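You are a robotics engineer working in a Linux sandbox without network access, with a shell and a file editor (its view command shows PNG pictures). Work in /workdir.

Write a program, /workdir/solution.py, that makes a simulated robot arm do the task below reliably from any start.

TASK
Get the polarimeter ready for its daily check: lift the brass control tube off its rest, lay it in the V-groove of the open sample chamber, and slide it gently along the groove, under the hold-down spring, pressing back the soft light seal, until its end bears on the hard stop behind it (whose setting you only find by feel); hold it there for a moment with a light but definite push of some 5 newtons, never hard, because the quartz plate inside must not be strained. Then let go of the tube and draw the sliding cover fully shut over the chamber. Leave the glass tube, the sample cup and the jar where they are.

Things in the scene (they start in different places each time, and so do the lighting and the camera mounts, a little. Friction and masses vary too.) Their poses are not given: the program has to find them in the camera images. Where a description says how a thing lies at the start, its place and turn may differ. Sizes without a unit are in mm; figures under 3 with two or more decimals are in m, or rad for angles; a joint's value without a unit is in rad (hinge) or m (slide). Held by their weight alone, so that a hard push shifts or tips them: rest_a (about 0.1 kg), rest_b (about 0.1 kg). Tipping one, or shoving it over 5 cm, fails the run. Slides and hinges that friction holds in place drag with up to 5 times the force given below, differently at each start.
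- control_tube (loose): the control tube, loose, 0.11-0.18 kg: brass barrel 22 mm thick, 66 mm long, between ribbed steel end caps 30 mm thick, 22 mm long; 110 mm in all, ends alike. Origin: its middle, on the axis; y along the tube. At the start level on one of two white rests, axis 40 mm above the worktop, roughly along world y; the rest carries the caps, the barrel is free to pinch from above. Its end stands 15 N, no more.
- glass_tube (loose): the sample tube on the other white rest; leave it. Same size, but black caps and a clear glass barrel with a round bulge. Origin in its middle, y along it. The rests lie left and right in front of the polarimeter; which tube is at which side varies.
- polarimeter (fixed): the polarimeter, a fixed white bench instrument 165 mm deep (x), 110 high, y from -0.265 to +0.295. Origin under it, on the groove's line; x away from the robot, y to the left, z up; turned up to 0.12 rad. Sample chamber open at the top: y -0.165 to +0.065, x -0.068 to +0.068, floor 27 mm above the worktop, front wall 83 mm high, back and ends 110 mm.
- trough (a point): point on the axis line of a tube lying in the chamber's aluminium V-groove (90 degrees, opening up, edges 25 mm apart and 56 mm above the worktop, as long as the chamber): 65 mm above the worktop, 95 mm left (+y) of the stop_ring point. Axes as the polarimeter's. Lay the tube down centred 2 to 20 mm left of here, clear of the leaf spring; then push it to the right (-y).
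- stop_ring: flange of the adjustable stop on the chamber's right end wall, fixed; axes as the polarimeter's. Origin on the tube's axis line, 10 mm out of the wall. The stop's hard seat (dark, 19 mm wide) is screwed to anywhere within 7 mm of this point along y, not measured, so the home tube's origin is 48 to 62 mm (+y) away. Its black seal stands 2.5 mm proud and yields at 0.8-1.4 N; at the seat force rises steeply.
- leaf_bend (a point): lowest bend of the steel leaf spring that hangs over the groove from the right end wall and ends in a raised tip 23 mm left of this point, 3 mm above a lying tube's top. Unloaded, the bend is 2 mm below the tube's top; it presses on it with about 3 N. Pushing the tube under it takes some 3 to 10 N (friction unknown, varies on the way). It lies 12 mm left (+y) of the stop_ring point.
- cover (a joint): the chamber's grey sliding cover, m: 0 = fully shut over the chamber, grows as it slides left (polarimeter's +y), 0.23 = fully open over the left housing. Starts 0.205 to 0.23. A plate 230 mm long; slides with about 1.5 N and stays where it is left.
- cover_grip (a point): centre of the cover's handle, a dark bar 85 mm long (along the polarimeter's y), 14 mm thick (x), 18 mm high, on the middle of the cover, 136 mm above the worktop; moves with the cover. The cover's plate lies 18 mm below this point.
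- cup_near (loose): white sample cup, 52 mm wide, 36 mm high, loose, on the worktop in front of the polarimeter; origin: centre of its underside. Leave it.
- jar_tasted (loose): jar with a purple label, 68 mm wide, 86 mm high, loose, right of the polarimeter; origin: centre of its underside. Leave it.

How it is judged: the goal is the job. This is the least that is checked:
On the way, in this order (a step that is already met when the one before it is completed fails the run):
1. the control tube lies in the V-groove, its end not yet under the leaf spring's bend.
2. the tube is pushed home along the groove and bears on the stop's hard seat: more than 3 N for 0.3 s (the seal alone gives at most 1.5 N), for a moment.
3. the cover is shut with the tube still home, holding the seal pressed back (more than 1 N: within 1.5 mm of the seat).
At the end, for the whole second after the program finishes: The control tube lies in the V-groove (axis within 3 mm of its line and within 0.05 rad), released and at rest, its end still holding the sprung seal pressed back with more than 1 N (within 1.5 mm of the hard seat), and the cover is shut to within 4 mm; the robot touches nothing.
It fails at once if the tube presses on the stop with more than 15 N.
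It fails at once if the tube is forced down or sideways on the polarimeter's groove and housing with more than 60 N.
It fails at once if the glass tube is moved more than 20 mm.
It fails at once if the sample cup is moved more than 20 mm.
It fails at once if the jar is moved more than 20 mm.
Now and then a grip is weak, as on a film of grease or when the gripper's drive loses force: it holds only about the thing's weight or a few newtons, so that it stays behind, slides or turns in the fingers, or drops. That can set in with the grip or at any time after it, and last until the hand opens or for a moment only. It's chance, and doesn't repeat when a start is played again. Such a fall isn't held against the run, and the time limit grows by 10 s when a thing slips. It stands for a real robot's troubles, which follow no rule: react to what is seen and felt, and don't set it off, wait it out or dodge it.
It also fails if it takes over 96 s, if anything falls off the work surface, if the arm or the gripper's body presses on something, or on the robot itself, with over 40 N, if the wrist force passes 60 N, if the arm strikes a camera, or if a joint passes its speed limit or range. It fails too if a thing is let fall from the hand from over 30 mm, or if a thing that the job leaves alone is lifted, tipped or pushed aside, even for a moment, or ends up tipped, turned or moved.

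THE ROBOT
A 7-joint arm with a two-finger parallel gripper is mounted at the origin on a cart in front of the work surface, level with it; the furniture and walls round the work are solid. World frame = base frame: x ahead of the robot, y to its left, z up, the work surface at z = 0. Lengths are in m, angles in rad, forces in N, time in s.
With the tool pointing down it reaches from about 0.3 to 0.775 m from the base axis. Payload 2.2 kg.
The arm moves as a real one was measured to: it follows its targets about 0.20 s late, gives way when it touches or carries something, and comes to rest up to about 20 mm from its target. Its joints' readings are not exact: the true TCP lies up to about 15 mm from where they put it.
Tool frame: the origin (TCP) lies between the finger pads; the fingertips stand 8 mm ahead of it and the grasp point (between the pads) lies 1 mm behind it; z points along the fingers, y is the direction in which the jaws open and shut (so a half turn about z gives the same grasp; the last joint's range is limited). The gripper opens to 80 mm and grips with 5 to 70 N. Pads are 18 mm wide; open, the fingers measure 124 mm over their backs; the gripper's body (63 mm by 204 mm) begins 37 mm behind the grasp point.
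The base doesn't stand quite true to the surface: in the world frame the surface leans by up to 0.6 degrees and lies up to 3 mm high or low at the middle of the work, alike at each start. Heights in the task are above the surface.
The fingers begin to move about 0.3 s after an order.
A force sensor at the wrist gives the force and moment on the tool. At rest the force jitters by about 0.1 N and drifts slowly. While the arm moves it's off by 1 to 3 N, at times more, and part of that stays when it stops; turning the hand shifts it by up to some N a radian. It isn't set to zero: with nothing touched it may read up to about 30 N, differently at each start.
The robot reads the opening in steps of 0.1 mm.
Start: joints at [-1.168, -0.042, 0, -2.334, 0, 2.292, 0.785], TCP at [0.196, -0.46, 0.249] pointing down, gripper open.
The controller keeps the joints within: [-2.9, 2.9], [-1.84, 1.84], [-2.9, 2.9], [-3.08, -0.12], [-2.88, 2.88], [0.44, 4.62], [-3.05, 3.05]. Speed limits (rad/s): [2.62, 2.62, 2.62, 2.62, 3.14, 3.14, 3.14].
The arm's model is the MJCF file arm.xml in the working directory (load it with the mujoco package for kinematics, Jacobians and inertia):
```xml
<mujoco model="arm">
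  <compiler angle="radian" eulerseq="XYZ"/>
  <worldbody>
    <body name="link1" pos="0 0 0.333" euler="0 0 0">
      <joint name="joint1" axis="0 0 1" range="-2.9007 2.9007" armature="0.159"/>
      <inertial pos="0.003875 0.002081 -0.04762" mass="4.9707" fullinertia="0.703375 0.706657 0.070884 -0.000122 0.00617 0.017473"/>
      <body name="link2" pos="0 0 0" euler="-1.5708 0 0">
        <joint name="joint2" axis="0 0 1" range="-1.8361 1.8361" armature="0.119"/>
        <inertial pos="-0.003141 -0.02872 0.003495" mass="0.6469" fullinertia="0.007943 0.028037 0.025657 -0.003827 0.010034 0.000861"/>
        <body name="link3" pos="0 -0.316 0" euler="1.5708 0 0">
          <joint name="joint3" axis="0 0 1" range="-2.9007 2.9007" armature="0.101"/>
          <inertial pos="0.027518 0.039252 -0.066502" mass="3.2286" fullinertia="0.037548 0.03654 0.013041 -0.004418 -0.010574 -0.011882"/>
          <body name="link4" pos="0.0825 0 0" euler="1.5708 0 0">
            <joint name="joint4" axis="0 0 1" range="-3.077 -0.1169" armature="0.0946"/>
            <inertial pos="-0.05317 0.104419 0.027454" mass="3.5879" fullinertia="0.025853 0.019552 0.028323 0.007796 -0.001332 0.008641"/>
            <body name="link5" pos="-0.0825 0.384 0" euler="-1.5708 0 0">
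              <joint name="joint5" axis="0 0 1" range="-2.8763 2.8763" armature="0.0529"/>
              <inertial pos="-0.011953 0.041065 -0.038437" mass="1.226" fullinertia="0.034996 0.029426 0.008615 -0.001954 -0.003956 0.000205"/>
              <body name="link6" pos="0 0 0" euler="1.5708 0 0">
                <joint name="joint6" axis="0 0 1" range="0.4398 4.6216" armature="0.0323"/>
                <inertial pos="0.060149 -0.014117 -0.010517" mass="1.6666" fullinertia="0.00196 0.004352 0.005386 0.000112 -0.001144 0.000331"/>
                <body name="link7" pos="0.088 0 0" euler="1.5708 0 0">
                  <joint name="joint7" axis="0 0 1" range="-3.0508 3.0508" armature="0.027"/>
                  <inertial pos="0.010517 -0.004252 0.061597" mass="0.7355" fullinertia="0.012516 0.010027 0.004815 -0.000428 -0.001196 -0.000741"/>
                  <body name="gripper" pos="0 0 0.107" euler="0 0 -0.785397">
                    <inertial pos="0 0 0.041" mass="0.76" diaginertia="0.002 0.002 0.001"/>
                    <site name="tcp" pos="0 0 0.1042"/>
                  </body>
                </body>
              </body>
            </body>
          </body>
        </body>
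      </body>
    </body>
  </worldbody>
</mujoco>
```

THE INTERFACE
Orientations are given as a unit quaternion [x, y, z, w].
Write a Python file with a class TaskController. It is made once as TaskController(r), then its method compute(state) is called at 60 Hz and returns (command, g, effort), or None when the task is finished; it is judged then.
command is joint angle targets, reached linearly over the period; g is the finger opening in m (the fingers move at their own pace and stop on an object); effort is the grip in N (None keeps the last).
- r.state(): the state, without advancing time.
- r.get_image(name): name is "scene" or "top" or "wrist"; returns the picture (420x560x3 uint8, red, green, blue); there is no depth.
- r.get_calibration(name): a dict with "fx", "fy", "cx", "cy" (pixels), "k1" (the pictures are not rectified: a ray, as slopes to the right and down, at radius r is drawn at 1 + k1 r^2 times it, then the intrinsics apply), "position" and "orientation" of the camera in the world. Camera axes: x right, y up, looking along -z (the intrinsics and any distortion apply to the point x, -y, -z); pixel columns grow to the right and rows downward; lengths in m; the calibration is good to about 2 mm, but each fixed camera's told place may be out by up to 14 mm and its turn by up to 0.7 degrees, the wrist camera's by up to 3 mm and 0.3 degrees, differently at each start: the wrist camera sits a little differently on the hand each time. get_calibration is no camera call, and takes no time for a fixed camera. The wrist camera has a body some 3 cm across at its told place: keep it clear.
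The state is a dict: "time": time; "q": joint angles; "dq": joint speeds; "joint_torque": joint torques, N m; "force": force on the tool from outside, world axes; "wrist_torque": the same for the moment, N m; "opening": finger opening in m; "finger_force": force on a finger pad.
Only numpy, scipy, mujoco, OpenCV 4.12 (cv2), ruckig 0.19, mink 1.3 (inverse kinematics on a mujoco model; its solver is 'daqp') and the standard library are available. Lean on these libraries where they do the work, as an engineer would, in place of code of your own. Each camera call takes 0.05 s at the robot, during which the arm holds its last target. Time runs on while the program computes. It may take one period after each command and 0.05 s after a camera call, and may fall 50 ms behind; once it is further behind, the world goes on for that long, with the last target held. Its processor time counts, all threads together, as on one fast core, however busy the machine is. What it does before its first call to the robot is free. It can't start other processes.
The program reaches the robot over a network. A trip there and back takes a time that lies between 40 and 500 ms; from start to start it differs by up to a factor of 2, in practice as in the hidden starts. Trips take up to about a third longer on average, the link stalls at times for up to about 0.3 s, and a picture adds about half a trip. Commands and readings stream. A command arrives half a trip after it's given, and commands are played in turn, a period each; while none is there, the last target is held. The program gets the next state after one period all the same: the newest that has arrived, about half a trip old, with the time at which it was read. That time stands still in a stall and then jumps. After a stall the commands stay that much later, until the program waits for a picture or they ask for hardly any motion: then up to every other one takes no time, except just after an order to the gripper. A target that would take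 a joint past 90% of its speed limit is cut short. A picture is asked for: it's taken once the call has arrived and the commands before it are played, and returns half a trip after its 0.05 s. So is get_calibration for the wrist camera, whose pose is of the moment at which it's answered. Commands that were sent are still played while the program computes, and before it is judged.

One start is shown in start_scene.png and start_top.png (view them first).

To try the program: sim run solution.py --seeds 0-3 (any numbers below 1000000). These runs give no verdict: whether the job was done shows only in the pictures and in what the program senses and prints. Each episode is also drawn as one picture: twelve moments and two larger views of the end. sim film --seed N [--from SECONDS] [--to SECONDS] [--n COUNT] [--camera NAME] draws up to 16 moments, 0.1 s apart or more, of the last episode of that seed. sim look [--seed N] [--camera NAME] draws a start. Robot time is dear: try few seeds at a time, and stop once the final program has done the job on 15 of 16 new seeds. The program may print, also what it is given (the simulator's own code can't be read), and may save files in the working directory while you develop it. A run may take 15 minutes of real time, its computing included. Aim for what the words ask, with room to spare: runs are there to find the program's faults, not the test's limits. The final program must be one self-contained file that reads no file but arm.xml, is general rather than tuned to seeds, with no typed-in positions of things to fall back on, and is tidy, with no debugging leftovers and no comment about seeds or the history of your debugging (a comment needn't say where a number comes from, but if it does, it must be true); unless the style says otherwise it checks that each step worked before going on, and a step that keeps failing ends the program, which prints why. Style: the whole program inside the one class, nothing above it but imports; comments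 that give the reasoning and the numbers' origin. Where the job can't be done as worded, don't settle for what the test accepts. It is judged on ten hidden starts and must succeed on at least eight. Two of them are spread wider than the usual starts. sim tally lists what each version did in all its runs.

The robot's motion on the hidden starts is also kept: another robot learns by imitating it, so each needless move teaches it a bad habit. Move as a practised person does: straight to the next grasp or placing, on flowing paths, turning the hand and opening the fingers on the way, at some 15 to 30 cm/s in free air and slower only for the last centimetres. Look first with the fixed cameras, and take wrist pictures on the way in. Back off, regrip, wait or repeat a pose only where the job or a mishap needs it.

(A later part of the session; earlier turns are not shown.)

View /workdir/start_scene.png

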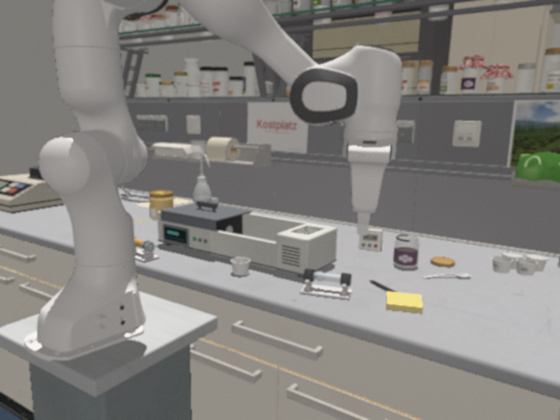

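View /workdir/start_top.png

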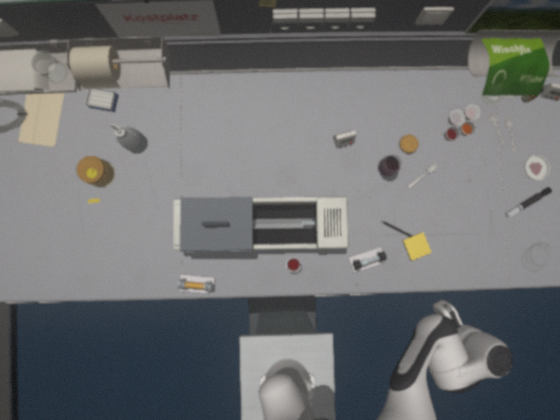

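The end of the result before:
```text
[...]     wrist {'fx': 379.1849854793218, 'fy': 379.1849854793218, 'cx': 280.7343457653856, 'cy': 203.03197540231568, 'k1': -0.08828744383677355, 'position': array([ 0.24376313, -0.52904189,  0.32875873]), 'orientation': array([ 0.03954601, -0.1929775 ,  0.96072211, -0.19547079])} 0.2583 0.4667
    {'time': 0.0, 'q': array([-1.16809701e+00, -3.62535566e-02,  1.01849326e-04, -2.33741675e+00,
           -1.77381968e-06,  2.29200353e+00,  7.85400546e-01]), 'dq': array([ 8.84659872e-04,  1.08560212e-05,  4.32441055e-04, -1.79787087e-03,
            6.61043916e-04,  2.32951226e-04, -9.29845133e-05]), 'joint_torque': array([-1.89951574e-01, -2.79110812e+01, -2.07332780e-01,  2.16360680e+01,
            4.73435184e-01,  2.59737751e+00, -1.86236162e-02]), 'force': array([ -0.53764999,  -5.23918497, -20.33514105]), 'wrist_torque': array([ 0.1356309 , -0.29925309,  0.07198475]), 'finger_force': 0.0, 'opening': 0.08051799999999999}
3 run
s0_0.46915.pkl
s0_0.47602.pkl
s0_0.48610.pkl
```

```bash
cd /workdir; cat > dev/a.py <<'E'
import numpy as np, pickle, glob, mujoco, cv2
from scipy.spatial.transform import Rotation as Ro
np.set_printoptions(precision=4,suppress=True)
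m=mujoco.MjModel.from_xml_path('arm.xml'); d=mujoco.MjData(m)
ims=[]
for f in sorted(glob.glob('data/s0_*')):
    D=pickle.load(open(f,'rb'))
    d.qpos[:]=D['st']['q']; mujoco.mj_kinematics(m,d)
    p=d.site_xpos[0]; R=d.site_xmat[0].reshape(3,3)
    c=D['wrist'][1]
    print(p,R,R.T@(c['position']-p),R.T@Ro.from_quat(c['orientation']).as_matrix(),sep='\n')
    ims.append(np.hstack([cv2.resize(D['top'][0][150:310,160:420],None,fx=3,fy=3,interpolation=cv2.INTER_CUBIC),cv2.resize(D['scene'][0][170:330,110:370],None,fx=3,fy=3,interpolation=cv2.INTER_CUBIC)]))
cv2.imwrite('pics/a.png',np.vstack(ims)[...,::-1])
E
python dev/a.py
```

View /workdir/pics/a.png

```text
[ 0.1953 -0.4583  0.2451]
[[ 0.392  -0.92   -0.0036]
 [-0.9199 -0.392   0.0084]
 [-0.0092 -0.     -1.    ]]
[ 0.0833 -0.0169 -0.0845]
[[-0.0012  0.9259  0.3778]
 [ 1.      0.0014 -0.    ]
 [-0.0005  0.3778 -0.9259]]
[ 0.1953 -0.4583  0.2451]
[[ 0.392  -0.92   -0.0036]
 [-0.9199 -0.392   0.0084]
 [-0.0092 -0.     -1.    ]]
[ 0.0833 -0.0169 -0.0845]
[[-0.0012  0.9259  0.3778]
 [ 1.      0.0014 -0.    ]
 [-0.0005  0.3778 -0.9259]]
[ 0.1953 -0.4583  0.2451]
[[ 0.392  -0.92   -0.0036]
 [-0.9199 -0.392   0.0084]
 [-0.0092 -0.     -1.    ]]
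[ 0.0833 -0.0169 -0.0845]
[[-0.0012  0.9259  0.3778]
 [ 1.      0.0014 -0.    ]
 [-0.0005  0.3778 -0.9259]]
```

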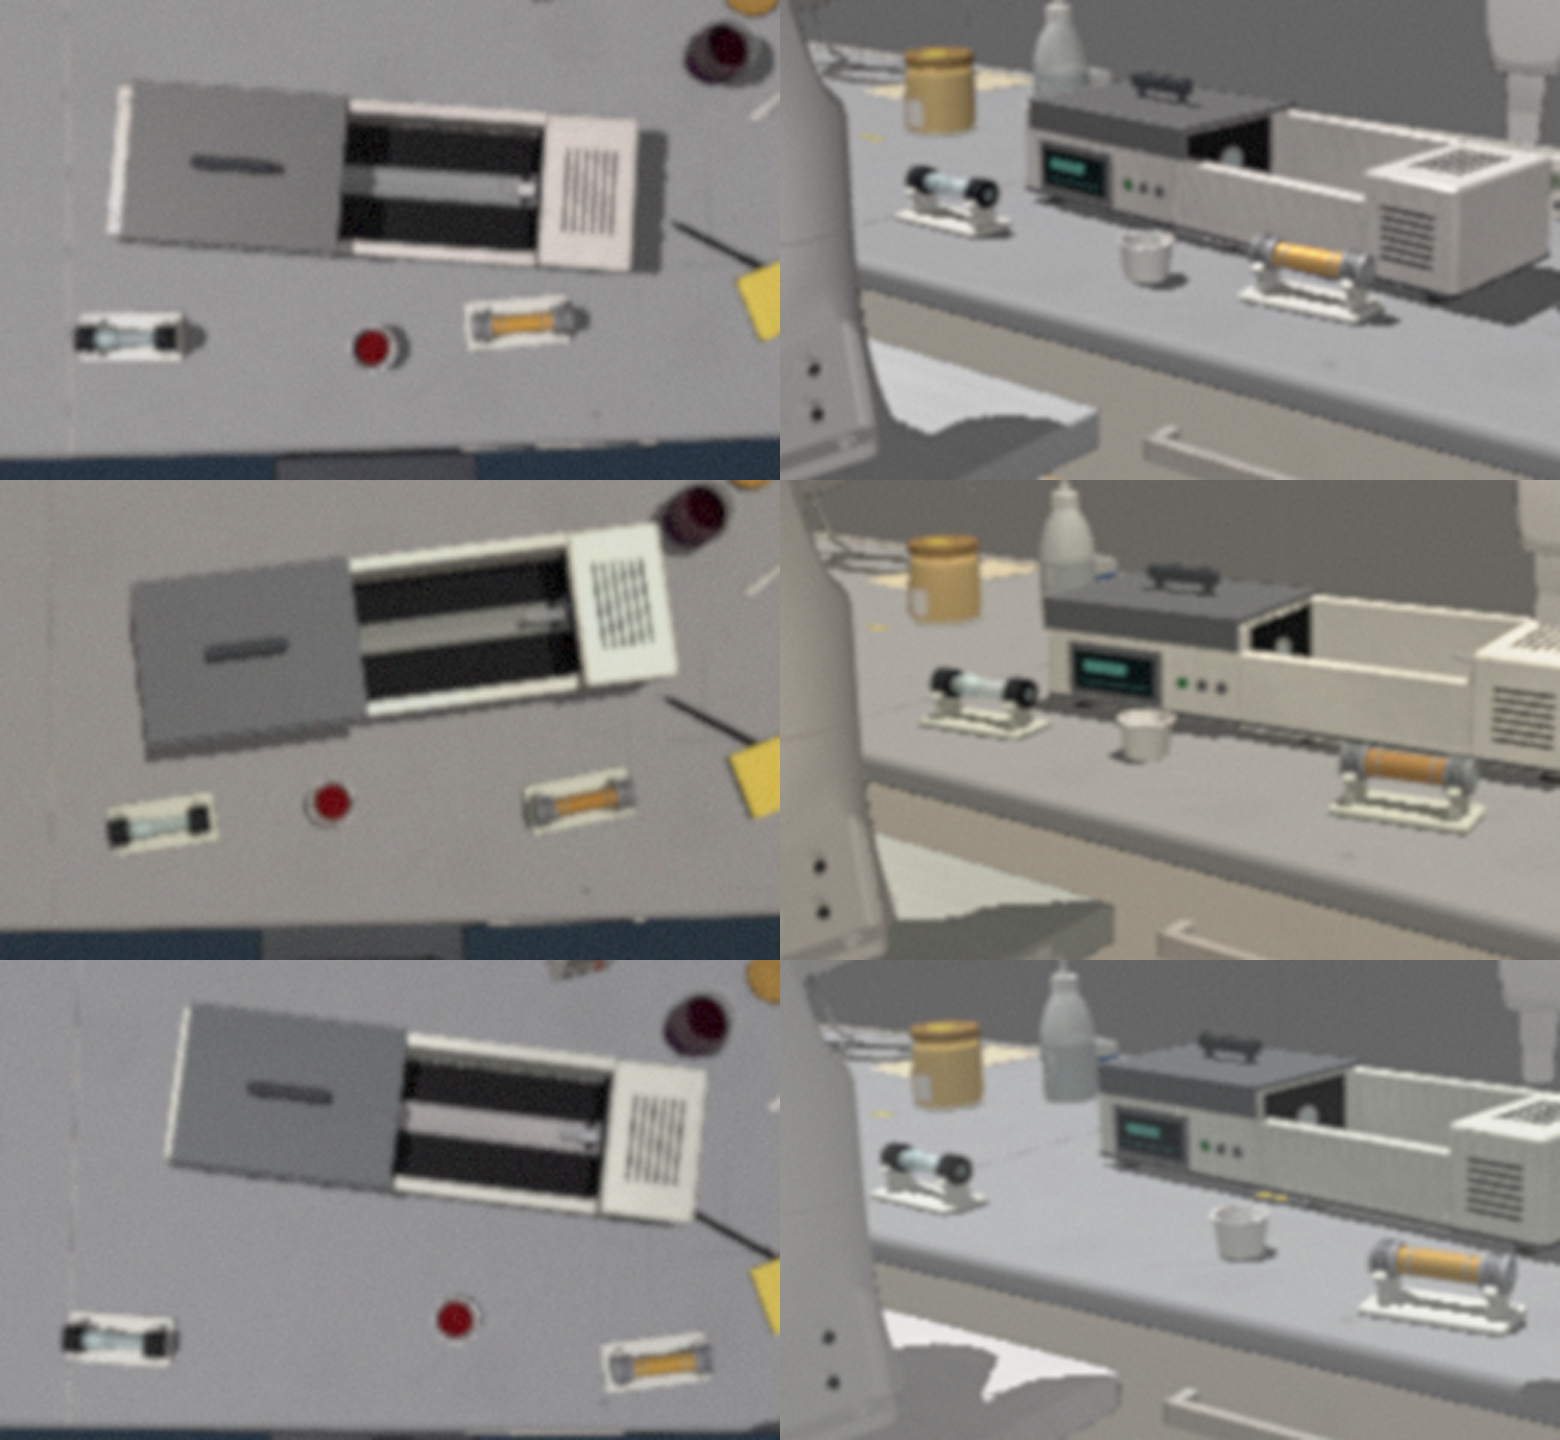

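```bash
cd /workdir; cat > dev/top.py <<'E'
import numpy as np, pickle, glob, cv2, time
from scipy.spatial.transform import Rotation as Ro
def project(c,P):
    v=(P-c['position'])@Ro.from_quat(c['orientation']).as_matrix()
    s=np.stack([v[...,0],-v[...,1]],-1)/-v[...,2:]
    s=s*(1+c['k1']*(s**2).sum(-1,keepdims=True))
    return s*[c['fx'],c['fy']]+[c['cx'],c['cy']]
def plan(im,c,z,xs,ys):
    X,Y=np.meshgrid(xs,ys,indexing='ij')
    uv=project(c,np.stack([X,Y,X*0+z],-1)).astype(np.float32)
    return cv2.remap(im,uv,None,cv2.INTER_CUBIC)
if __name__=='__main__':
    o=[]
    for f in sorted(glob.glob('data/s0_*')):
        im,c=pickle.load(open(f,'rb'))['top']
        p=plan(im,c,0.04,np.arange(.75,.2,-.002),np.arange(.55,-.55,-.002))
        h=cv2.cvtColor(p,cv2.COLOR_RGB2HSV)
        m=cv2.inRange(h,(8,90,60),(24,255,255))
        n,l,s,ce=cv2.connectedComponentsWithStats(m)
        for i in range(1,n):
            if s[i,4]>30:
                P=np.argwhere(l==i); w=np.linalg.eigvalsh(np.cov(P.T))
                print(f,.75-ce[i,1]*.002,.55-ce[i,0]*.002,np.sqrt(12*w)*2,np.median(h[l==i],0))
        o.append(np.hstack([p,np.dstack([m]*3)]))
    cv2.imwrite('pics/a.png',np.vstack(o)[...,::-1])
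E
python dev/top.py
```

View /workdir/pics/a.png

```text
data/s0_0.46915.pkl 0.4501953125 -0.447790625 [75.58460355 77.19789871] [ 24. 152. 209.]
data/s0_0.46915.pkl 0.43136140350877195 -0.15818947368421044 [17.46423101 65.2127263 ] [ 18. 138. 174.]
data/s0_0.47602.pkl 0.4316862190812721 -0.42842120141342754 [74.41148346 75.51072855] [ 24. 156. 208.]
data/s0_0.47602.pkl 0.4073079584775086 -0.22431141868512106 [17.79557991 64.62622664] [ 17. 139. 152.]
data/s0_0.48610.pkl 0.45617924528301884 -0.4723396226415093 [31.02099497 87.28846009] [ 24.  139.  196.5]
data/s0_0.48610.pkl 0.4458732782369146 -0.42956473829201103 [41.31108683 55.10255279] [ 24. 148. 205.]
data/s0_0.48610.pkl 0.41175 -0.4629375 [ 8.0801968  31.11607976] [ 24. 127. 197.]
data/s0_0.48610.pkl 0.40509090909090906 -0.4326545454545454 [14.03107773 27.29697451] [ 24. 138. 195.]
data/s0_0.48610.pkl 0.36346757679180886 -0.3045051194539249 [18.13647366 63.90516738] [ 19. 132. 164.]
```

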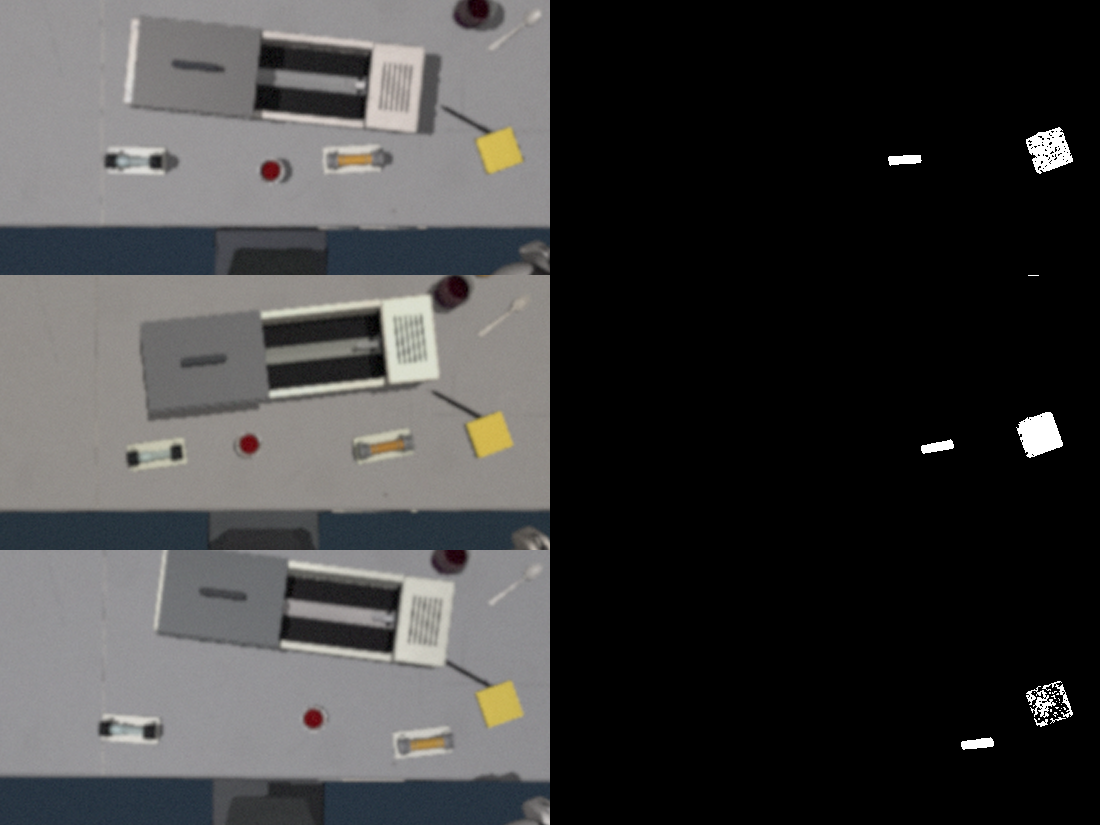

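```bash
cd /workdir; cat > dev/ex1.py <<'E'
import numpy as np, pickle, mujoco, mink, time
from scipy.spatial.transform import Rotation as Ro
class TaskController:
    def __init__(s,r):
        s.r=r; s.m=mujoco.MjModel.from_xml_path('arm.xml'); s.c=mink.Configuration(s.m)
        s.task=mink.FrameTask('tcp','site',1.,.3); s.post=mink.PostureTask(s.m,[0,0,.01,0,0,0,0]); s.post.set_target(np.zeros(7))
        s.log=[]; s.pics=[]; s.gen=s.run(); s.g=.08
    def R(s,yaw,tilt):
        return Ro.from_euler('ZY',[yaw,-tilt]).as_matrix()@np.array([[0,-1,0],[-1,0,0],[0,0,-1.]])
    def ik(s,x):
        s.task.set_target(mink.SE3.from_rotation_and_translation(mink.SO3.from_matrix(s.R(*x[3:])),x[:3]))
        for i in range(2): s.c.integrate_inplace(mink.solve_ik(s.c,[s.task,s.post],1.,'daqp',1e-5),1.)
        s.x=x; return s.c.q.copy()
    def go(s,x,T):
        a=s.x.copy(); x=np.array(x); n=int(T*60)
        for i in range(1,n+1):
            u=i/n; yield s.ik(a+(x-a)*(10*u**3-15*u**4+6*u**5))
        for i in range(50): yield s.ik(x)
        s0=s.st; im=s.r.get_image('wrist'); s1=s.r.state(); s.pics.append((im,s.r.get_calibration('wrist'),s0,s1))
    def run(s):
        s.c.update(s.st['q']); s.x=np.array([.196,-.46,.249,.403,0])
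        t=.17
        yield from s.go([.431,-.158,.13,.05,t],2.)
        s.g=.05
        yield from s.go([.431,-.158,.085,.05,t],.8)
        yield from s.go([.44,-.158,.18,.0,t],.8)
        s.g=.022
        yield from s.go([.59,-.075,.18,-.06,t],1.2)
        yield from s.go([.59,-.075,.125,-.06,t],.8)
        yield from s.go([.59,-.115,.125,-.06,t],3)
        s.g=.05
        yield from s.go([.59,-.10,.21,-.06,0],1)
        yield from s.go([.605,.14,.20,-.06,0],1.4)
        pickle.dump((s.log,s.pics),open('/workdir/data/ex1.pkl','wb'))
    def compute(s,st):
        s.st=st; t=time.process_time()
        q=next(s.gen,None)
        if q is None: return None
        s.log.append((st,q,s.x,time.process_time()-t))
        return q,s.g,20
E
sim run dev/ex1.py --seeds 2
cat > dev/plot.py <<'E'
import numpy as np, cv2
def plot(panels,fn,W=1500,H=230):
    out=[]
    cols=[(0,0,220),(0,150,0),(220,0,0),(0,140,220),(180,0,180),(150,150,0),(0,0,0)]
    for name,t,Y in panels:
        Y=np.array(Y,float).reshape(len(t),-1); im=np.full((H,W,3),255,np.uint8)
        lo,hi=np.nanmin(Y),np.nanmax(Y); hi+=1e-9; t=np.array(t); a,b=t.min(),t.max()
        fx=lambda v:60+(v-a)/(b-a)*(W-70); fy=lambda v:H-20-(v-lo)/(hi-lo)*(H-30)
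        def ticks(a,b,n):
            s=10**np.floor(np.log10((b-a)/n)); s*=[k for k in (1,2,5,10) if (b-a)/(s*k)<=n*1.01][0]
            return np.arange(np.ceil(a/s),np.floor(b/s)+1)*s
        for v in ticks(lo,hi,10):
            cv2.line(im,(60,int(fy(v))),(W,int(fy(v))),(225,)*3); cv2.putText(im,'%g'%round(v,5),(2,int(fy(v))+4),0,.4,(0,0,0))
        for v in ticks(a,b,25):
            cv2.line(im,(int(fx(v)),0),(int(fx(v)),H-20),(225,)*3); cv2.putText(im,'%g'%round(v,5),(int(fx(v))-8,H-5),0,.4,(0,0,0))
        for k in range(Y.shape[1]):
            ok=np.isfinite(Y[:,k])
            cv2.polylines(im,[np.c_[fx(t),fy(Y[:,k])][ok].astype(np.int32)],False,cols[k%7],1,cv2.LINE_AA)
        cv2.putText(im,name,(70,15),0,.5,(0,0,0)); out.append(im)
    cv2.imwrite(fn,np.vstack(out))
import mujoco
m=mujoco.MjModel.from_xml_path('/workdir/arm.xml'); d=mujoco.MjData(m)
def fk(q):
    d.qpos[:]=q; mujoco.mj_kinematics(m,d); return d.site_xpos[0].copy(),d.site_xmat[0].reshape(3,3).copy()
E
cat > dev/b.py <<'E'
import pickle,sys; sys.path.insert(0,'dev')
from plot import *
from scipy.spatial.transform import Rotation as Ro
log,pics=pickle.load(open('data/ex1.pkl','rb'))
t=np.arange(len(log))/60
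q=np.array([l[0]['q'] for l in log]); qc=np.array([l[1] for l in log])
P=np.array([fk(a)[0] for a in q]); Pc=np.array([fk(a)[0] for a in qc])
E=np.array([Ro.from_matrix(fk(a)[1]@fk(b)[1].T).as_rotvec() for a,b in zip(q,qc)])
F=np.array([l[0]['force'] for l in log]);M=np.array([l[0]['wrist_torque'] for l in log])
plot([('P',t,Pc-Pc.mean(0)),('err mm',t,np.clip(1e3*(P-Pc),-25,25)),('rot',t,np.clip(E,-.06,.06)),('qerr',t,np.clip(q-qc,-.06,.06)),('F',t,F-F[0]),('M',t,M-M[0]),('cpu',t,np.clip([l[3] for l in log],0,.01))],'pics/a.png',H=200)
cv2.imwrite('pics/b.png',np.vstack([np.hstack([p[0] for p in (pics+pics)[i:i+3]]) for i in (0,3,6)])[...,::-1])
E
python dev/b.py
```

View /workdir/pics/a.png

View /workdir/pics/b.png

```text
seed 2: ran (20.66 s)
  peaks (forces smoothed over 0.04 s; joint_speed as a share of its limit): {'wrist_N': 1.24, 'joint_speed': 0.32}
seed 2 drawn, picture: /workdir/pics/film_4_2.png
1 run
```

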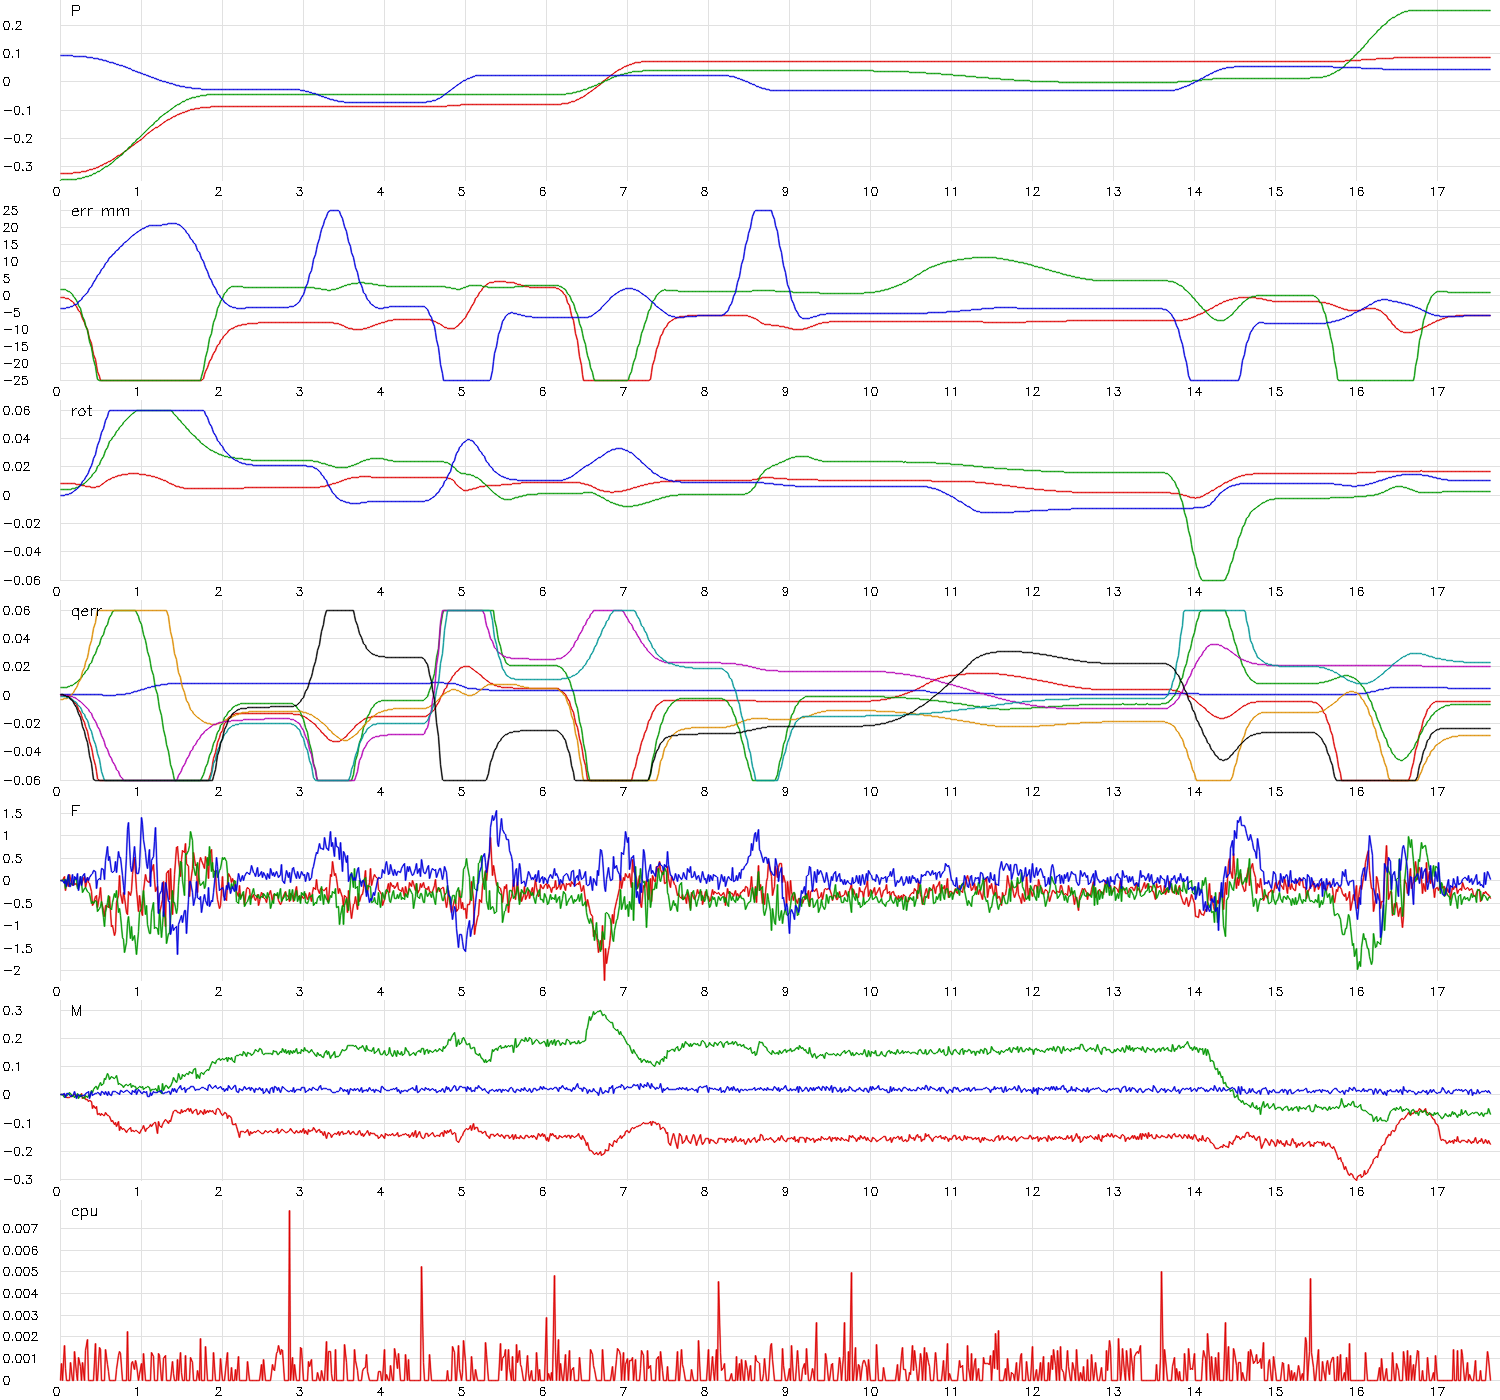

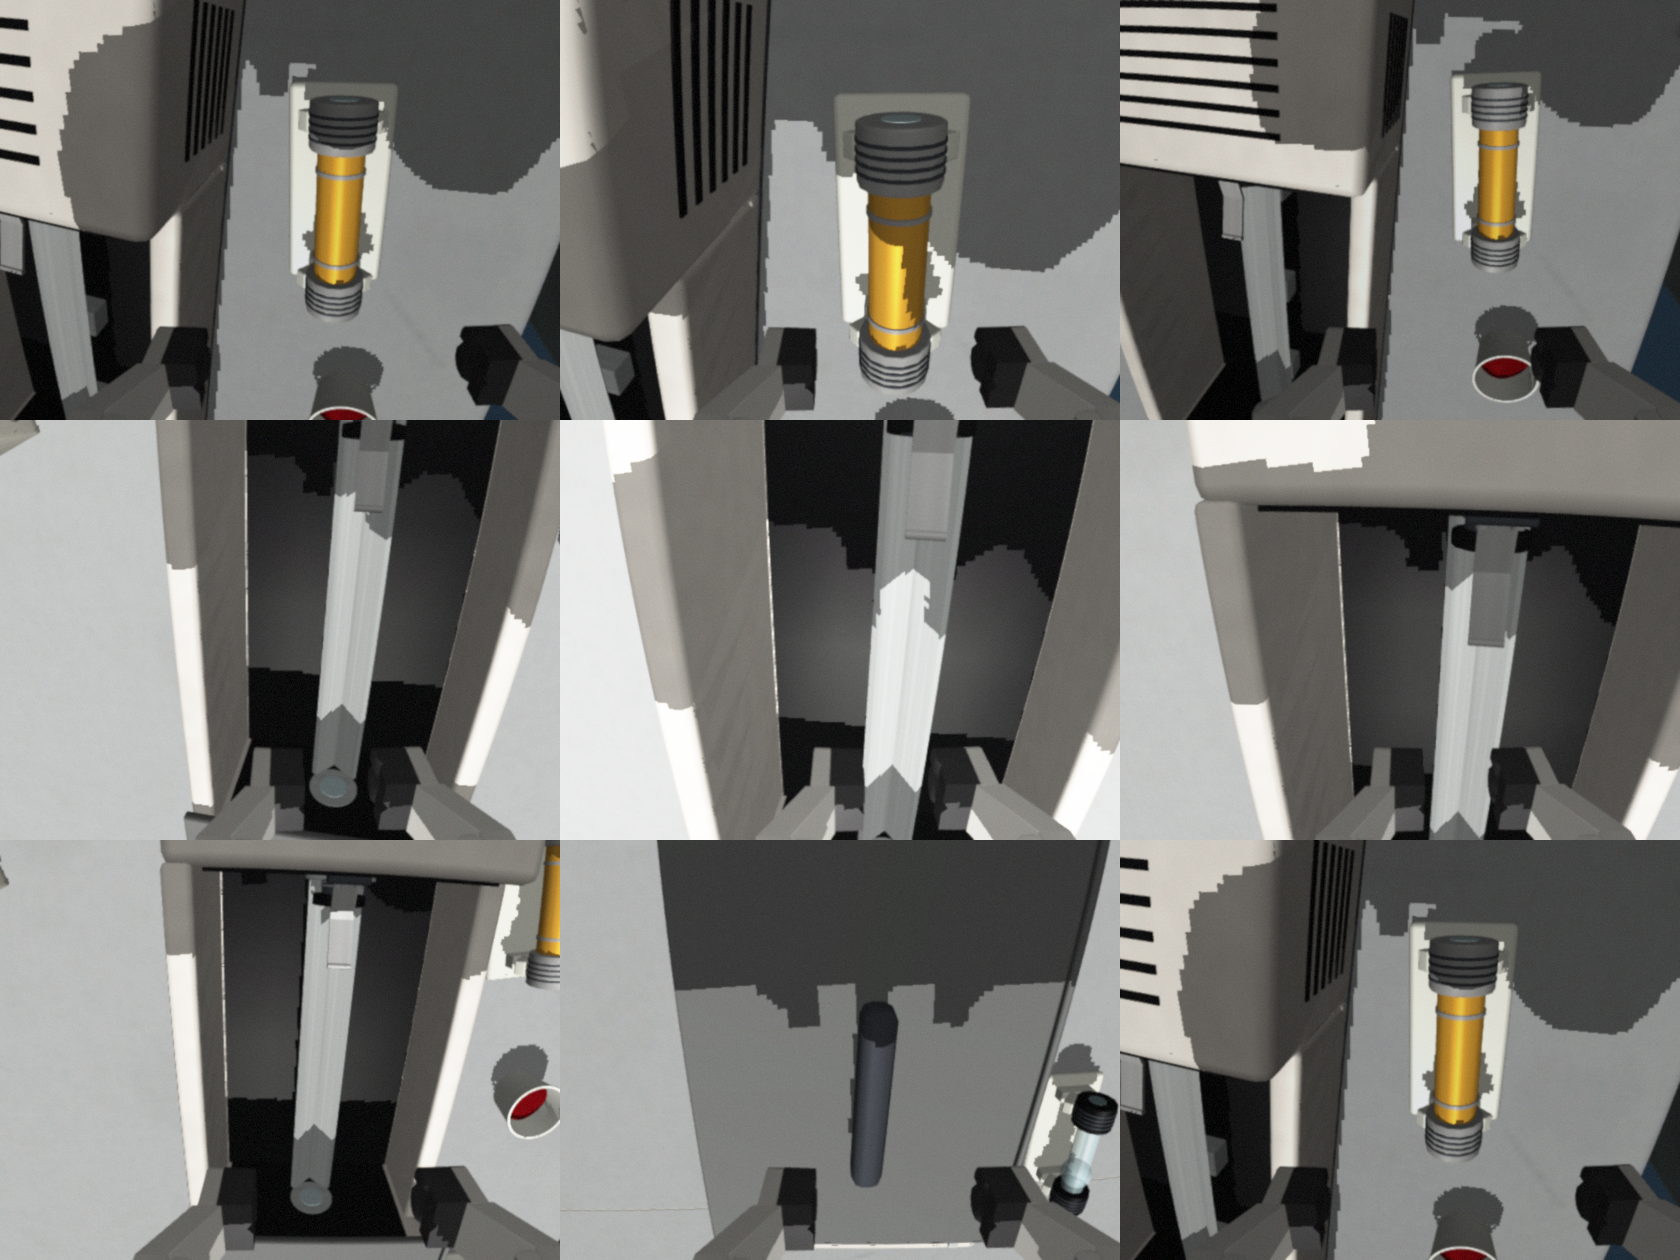

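```bash
cd /workdir; cat > dev/c.py <<'E'
import pickle,sys; sys.path.insert(0,'dev')
from plot import *
from scipy.ndimage import gaussian_filter1d as gf
log,pics=pickle.load(open('data/ex1.pkl','rb'))
t=np.arange(len(log))/60
ts=np.array([l[0]['time'] for l in log])
print([(round(p[3]['time']-p[2]['time'],3)) for p in pics])
q=np.array([l[0]['q'] for l in log]); qc=np.array([l[1] for l in log]); dq=np.array([l[0]['dq'] for l in log]); tau=np.array([l[0]['joint_torque'] for l in log])
ddq=gf(dq,2,axis=0,order=1)*60
Kq=np.diag([40,30,50,25,35,25,10.]);Kx=np.diag([750,750,750,15,15,15.]);Dq=np.diag([4,6,5,5,3,2,1.]);Dx=np.diag([37,37,37,2,2,2.])
Js=[];Ms=[];G=[]
for i in range(len(t)):
    d.qpos[:]=q[i]; d.qvel[:]=dq[i]; mujoco.mj_forward(m,d); J=np.zeros((6,7)); mujoco.mj_jacSite(m,d,J[:3],J[3:],0); Js.append(J)
    r=np.zeros(7); mujoco.mj_mulM(m,d,r,ddq[i]); Ms.append(r); G.append(d.qfrc_bias.copy())
Js=np.array(Js);Ms=np.array(Ms);G=np.array(G)
from scipy.optimize import least_squares
dqs=gf(dq,1.5,axis=0); mov=np.abs(dqs)>.012
def res(p,dl,full=False):
    e=np.roll(qc,dl,0)-q; e[:dl]=0
    kx=np.repeat(p[:2],3); dx=np.repeat(p[2:4],3)
    w=np.einsum('nij,nj->ni',Js,e)*kx-np.einsum('nij,nj->ni',Js,dqs)*dx; w[:,2]-=p[4]
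    T=e@Kq-dqs@Dq+np.einsum('nij,ni->nj',Js,w)-Ms-p[19:26]*dqs-p[12:19]
    if full: return T
    return (T-p[5:12]*np.sign(dqs))[mov]
np.set_printoptions(precision=3,suppress=True,linewidth=150)
best=None
for dl in range(4,12):
    r=least_squares(res,np.r_[750,15,37,2,0,np.ones(7)*.5,np.zeros(14)],args=(dl,),loss='soft_l1',f_scale=.1,x_scale='jac')
    print(dl,r.cost,r.x)
    if best is None or r.cost<best[0]: best=(r.cost,r.x,dl)
T=res(best[1],best[2],True)
plot([('j%d'%(k+1),t,np.c_[np.clip(T[:,k],-3,3),np.sign(dqs[:,k])*mov[:,k]*best[1][5+k],np.clip((tau-G-Ms)[:,k],-3,3)]) for k in range(7)]+[('dt',t,ts-t)],'pics/a.png',H=180)
E
python dev/c.py
```

View /workdir/pics/a.png

```text
[0.15, 0.15, 0.15, 0.15, 0.142, 0.15, 0.15, 0.142]
4 34.04039271563769 [130.748  11.146  15.117   2.9     1.16    0.499   0.93    0.706   0.539   0.87    0.584   0.34    0.171  -0.488   0.109   0.185   0.088   0.333
   0.009   4.99    0.497  -8.368   2.157   2.748   2.38    0.869]
5 26.17059835513907 [162.853  12.444  18.671   2.94    1.068   0.527   0.923   0.711   0.593   0.868   0.597   0.354   0.15   -0.705   0.103   0.374   0.092   0.411
   0.009   4.36    0.49   -7.049   1.918   2.329   1.996   0.746]
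6 19.645957923394775 [199.78   13.32   22.215   2.852   1.129   0.559   0.932   0.693   0.649   0.855   0.617   0.364   0.122  -0.871   0.076   0.524   0.088   0.455
   0.008   3.686   0.453  -5.536   1.682   1.933   1.573   0.616]
7 15.53511953150377 [241.634  13.179  25.822   2.504   1.337   0.606   0.926   0.634   0.7     0.835   0.645   0.362   0.09   -0.969   0.008   0.624   0.078   0.476
   0.008   2.858   0.426  -4.248   1.438   1.555   1.208   0.487]
8 14.078166374713403 [290.017  12.099  29.469   1.928   1.709   0.664   0.889   0.551   0.757   0.818   0.668   0.348   0.049  -0.983  -0.111   0.668   0.068   0.487
   0.008   1.871   0.477  -4.189   1.156   1.165   0.935   0.37 ]
9 15.787890441674557 [351.804   9.959  33.224   1.148   2.396   0.731   0.843   0.448   0.838   0.804   0.644   0.32   -0.012  -0.863  -0.245   0.61    0.067   0.499
   0.01    0.852   0.641  -3.797   0.866   0.752   0.702   0.267]
10 21.964587275354983 [426.528   7.591  35.944   0.409   3.303   0.814   0.803   0.387   0.961   0.798   0.586   0.289  -0.081  -0.675  -0.367   0.493   0.074   0.522
   0.011  -0.137   0.947  -4.63    0.52    0.26    0.395   0.16 ]
11 31.089100311835416 [492.239   7.037  34.969   0.153   3.978   0.884   0.791   0.36    1.1     0.798   0.557   0.281  -0.133  -0.604  -0.461   0.444   0.074   0.571
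   0.012  -1.007   1.204  -5.694   0.051  -0.308  -0.047   0.011]
```

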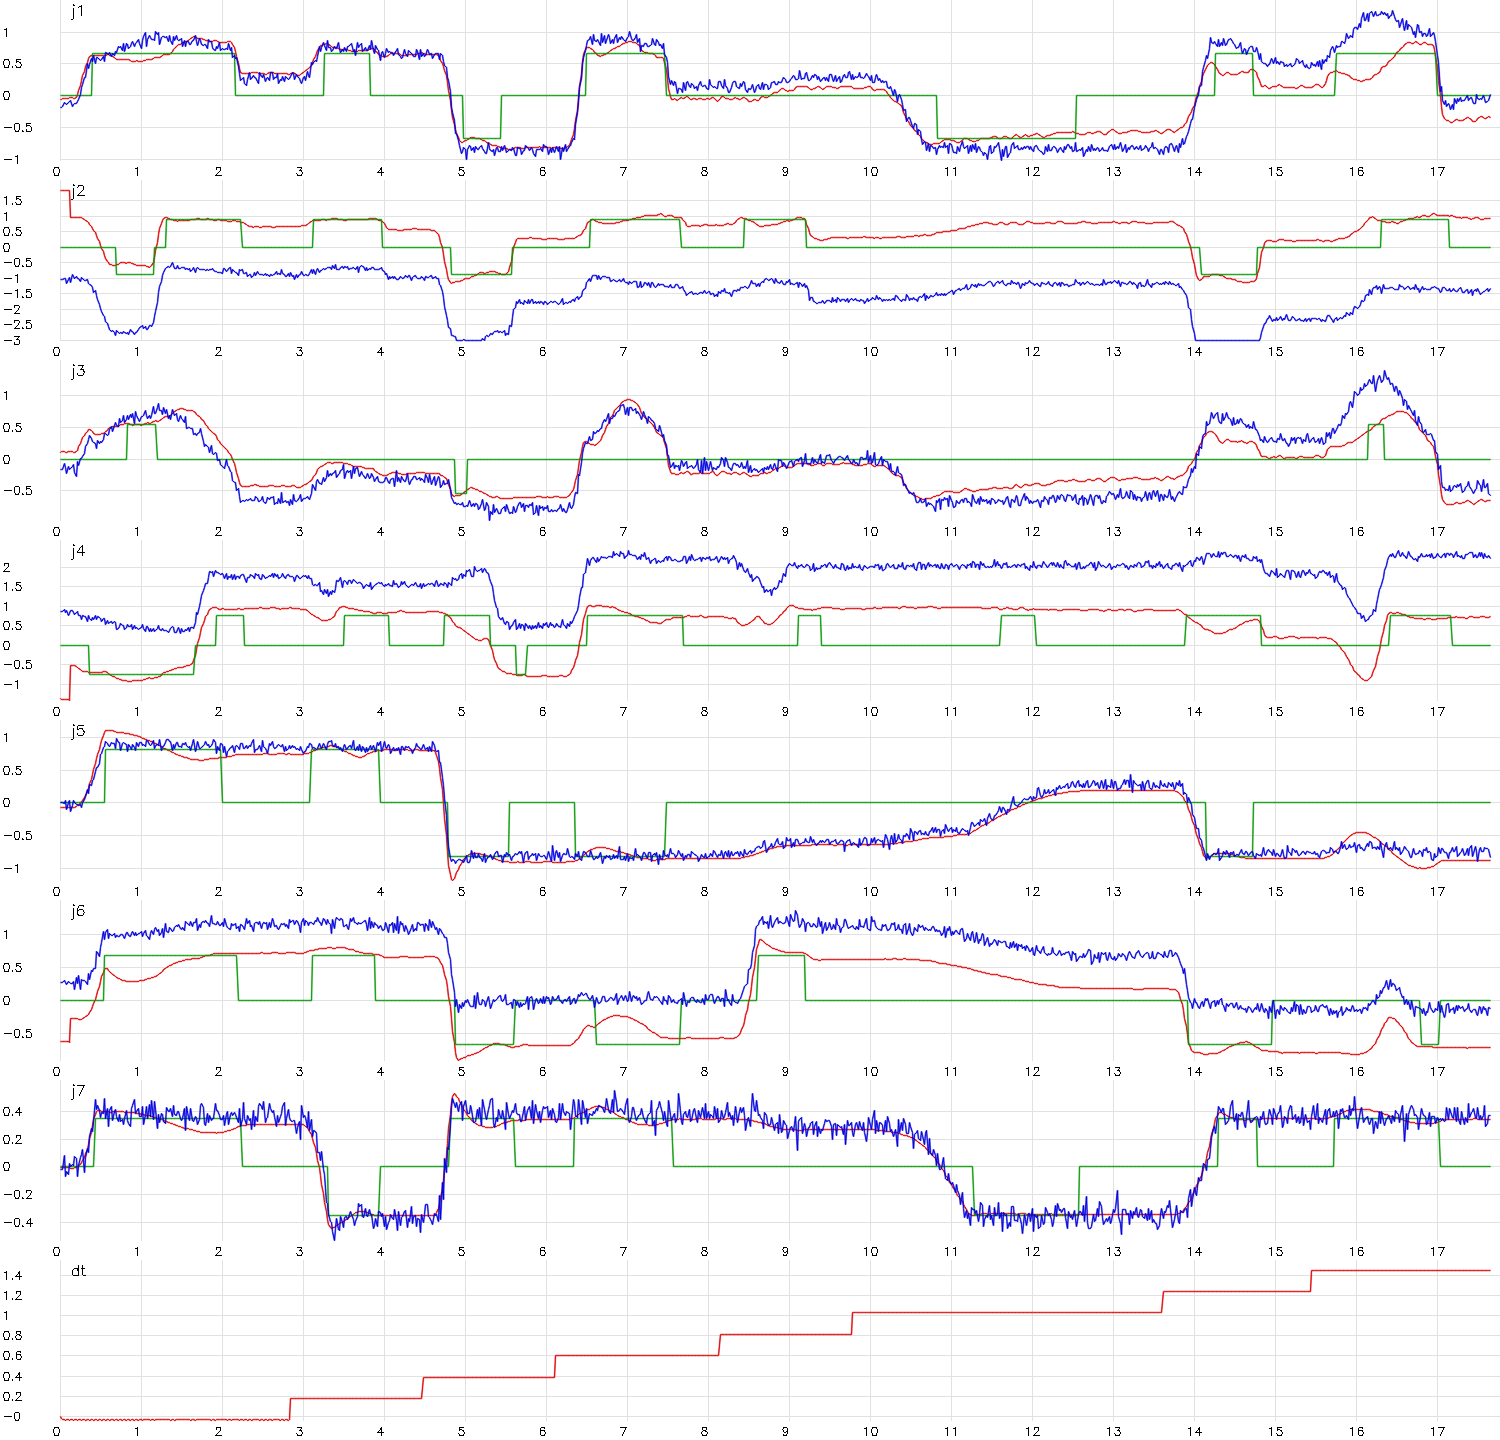

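```bash
cd /workdir; sed -i '/^from scipy.optimize/,$d' dev/c.py; cat >> dev/c.py <<'E'
from scipy.optimize import least_squares
from scipy.signal import lfilter
np.set_printoptions(precision=3,suppress=True,linewidth=170)
Rs=np.array([fk(a)[1] for a in q])
def model(p):
    c=np.array([np.interp(t-p[0],t,qc[:,k]) for k in range(7)]).T
    a=np.exp(-1/60/max(p[1],1e-3)); c=lfilter([1-a],[1,-a],c-c[0],axis=0)+c[0]
    e=c-q
    w=np.einsum('nij,nj->ni',Js,e)*np.repeat(p[2:4],3)-np.einsum('nij,nj->ni',Js,dq)*np.repeat(p[4:6],3)
    servo=e*p[6:13]-dq*p[13:20]+np.einsum('nij,ni->nj',Js,w)
    wg=np.zeros_like(w); wg[:,2]=p[20]; wg[:,3:]=np.cross(Rs@p[21:24],[0,0,1])
    return servo,np.einsum('nij,ni->nj',Js,wg)+p[24:31]
r=least_squares(lambda p:(sum(model(p))-(tau-G)).ravel(),np.r_[.1,.03,400,15,37,2,np.diag(Kq),np.diag(Dq),np.zeros(11)],x_scale='jac',loss='soft_l1',f_scale=.1)
p=r.x; print(p[:6],p[6:13],p[13:20],p[20:24],p[24:],r.fun.reshape(-1,7).std(0),sep='\n')
S,B=model(p); dqs=gf(dq,1.5,axis=0)
for k in range(7):
    mv=np.abs(dqs[:,k])>.012
    print(k,mv.sum(),np.linalg.lstsq(np.c_[np.sign(dqs[mv,k]),np.ones(mv.sum()),dqs[mv,k]],(S-Ms)[mv,k])[0])
plot([('j%d'%(k+1),t,np.c_[(S-Ms)[:,k],np.clip(dqs[:,k]*20,-.3,.3),(tau-G-Ms-B)[:,k]]) for k in range(7)],'pics/a.png',H=180)
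E
python dev/c.py
```

View /workdir/pics/a.png

```text
[0.15, 0.15, 0.15, 0.15, 0.142, 0.15, 0.15, 0.142]
[  0.129   0.024 324.615   5.624  28.143   0.206]
[47.394 40.856 68.938 17.852 36.024 26.737 12.84 ]
[ 6.415  8.426 -1.673  4.556  3.942  2.998  1.622]
[ 1.525 -0.085  0.093 -1.22 ]
[-0.039  0.561  0.09  -0.481 -0.032 -0.043 -0.016]
[0.183 0.115 0.166 0.145 0.113 0.137 0.076]
0 433 [0.783 0.018 0.294]
1 385 [ 0.998 -2.037  0.185]
2 43 [  0.955  -0.032 -11.135]
3 390 [0.72  1.333 0.689]
4 284 [0.831 0.091 0.213]
5 364 [0.507 0.625 0.047]
6 453 [0.342 0.021 0.044]
```

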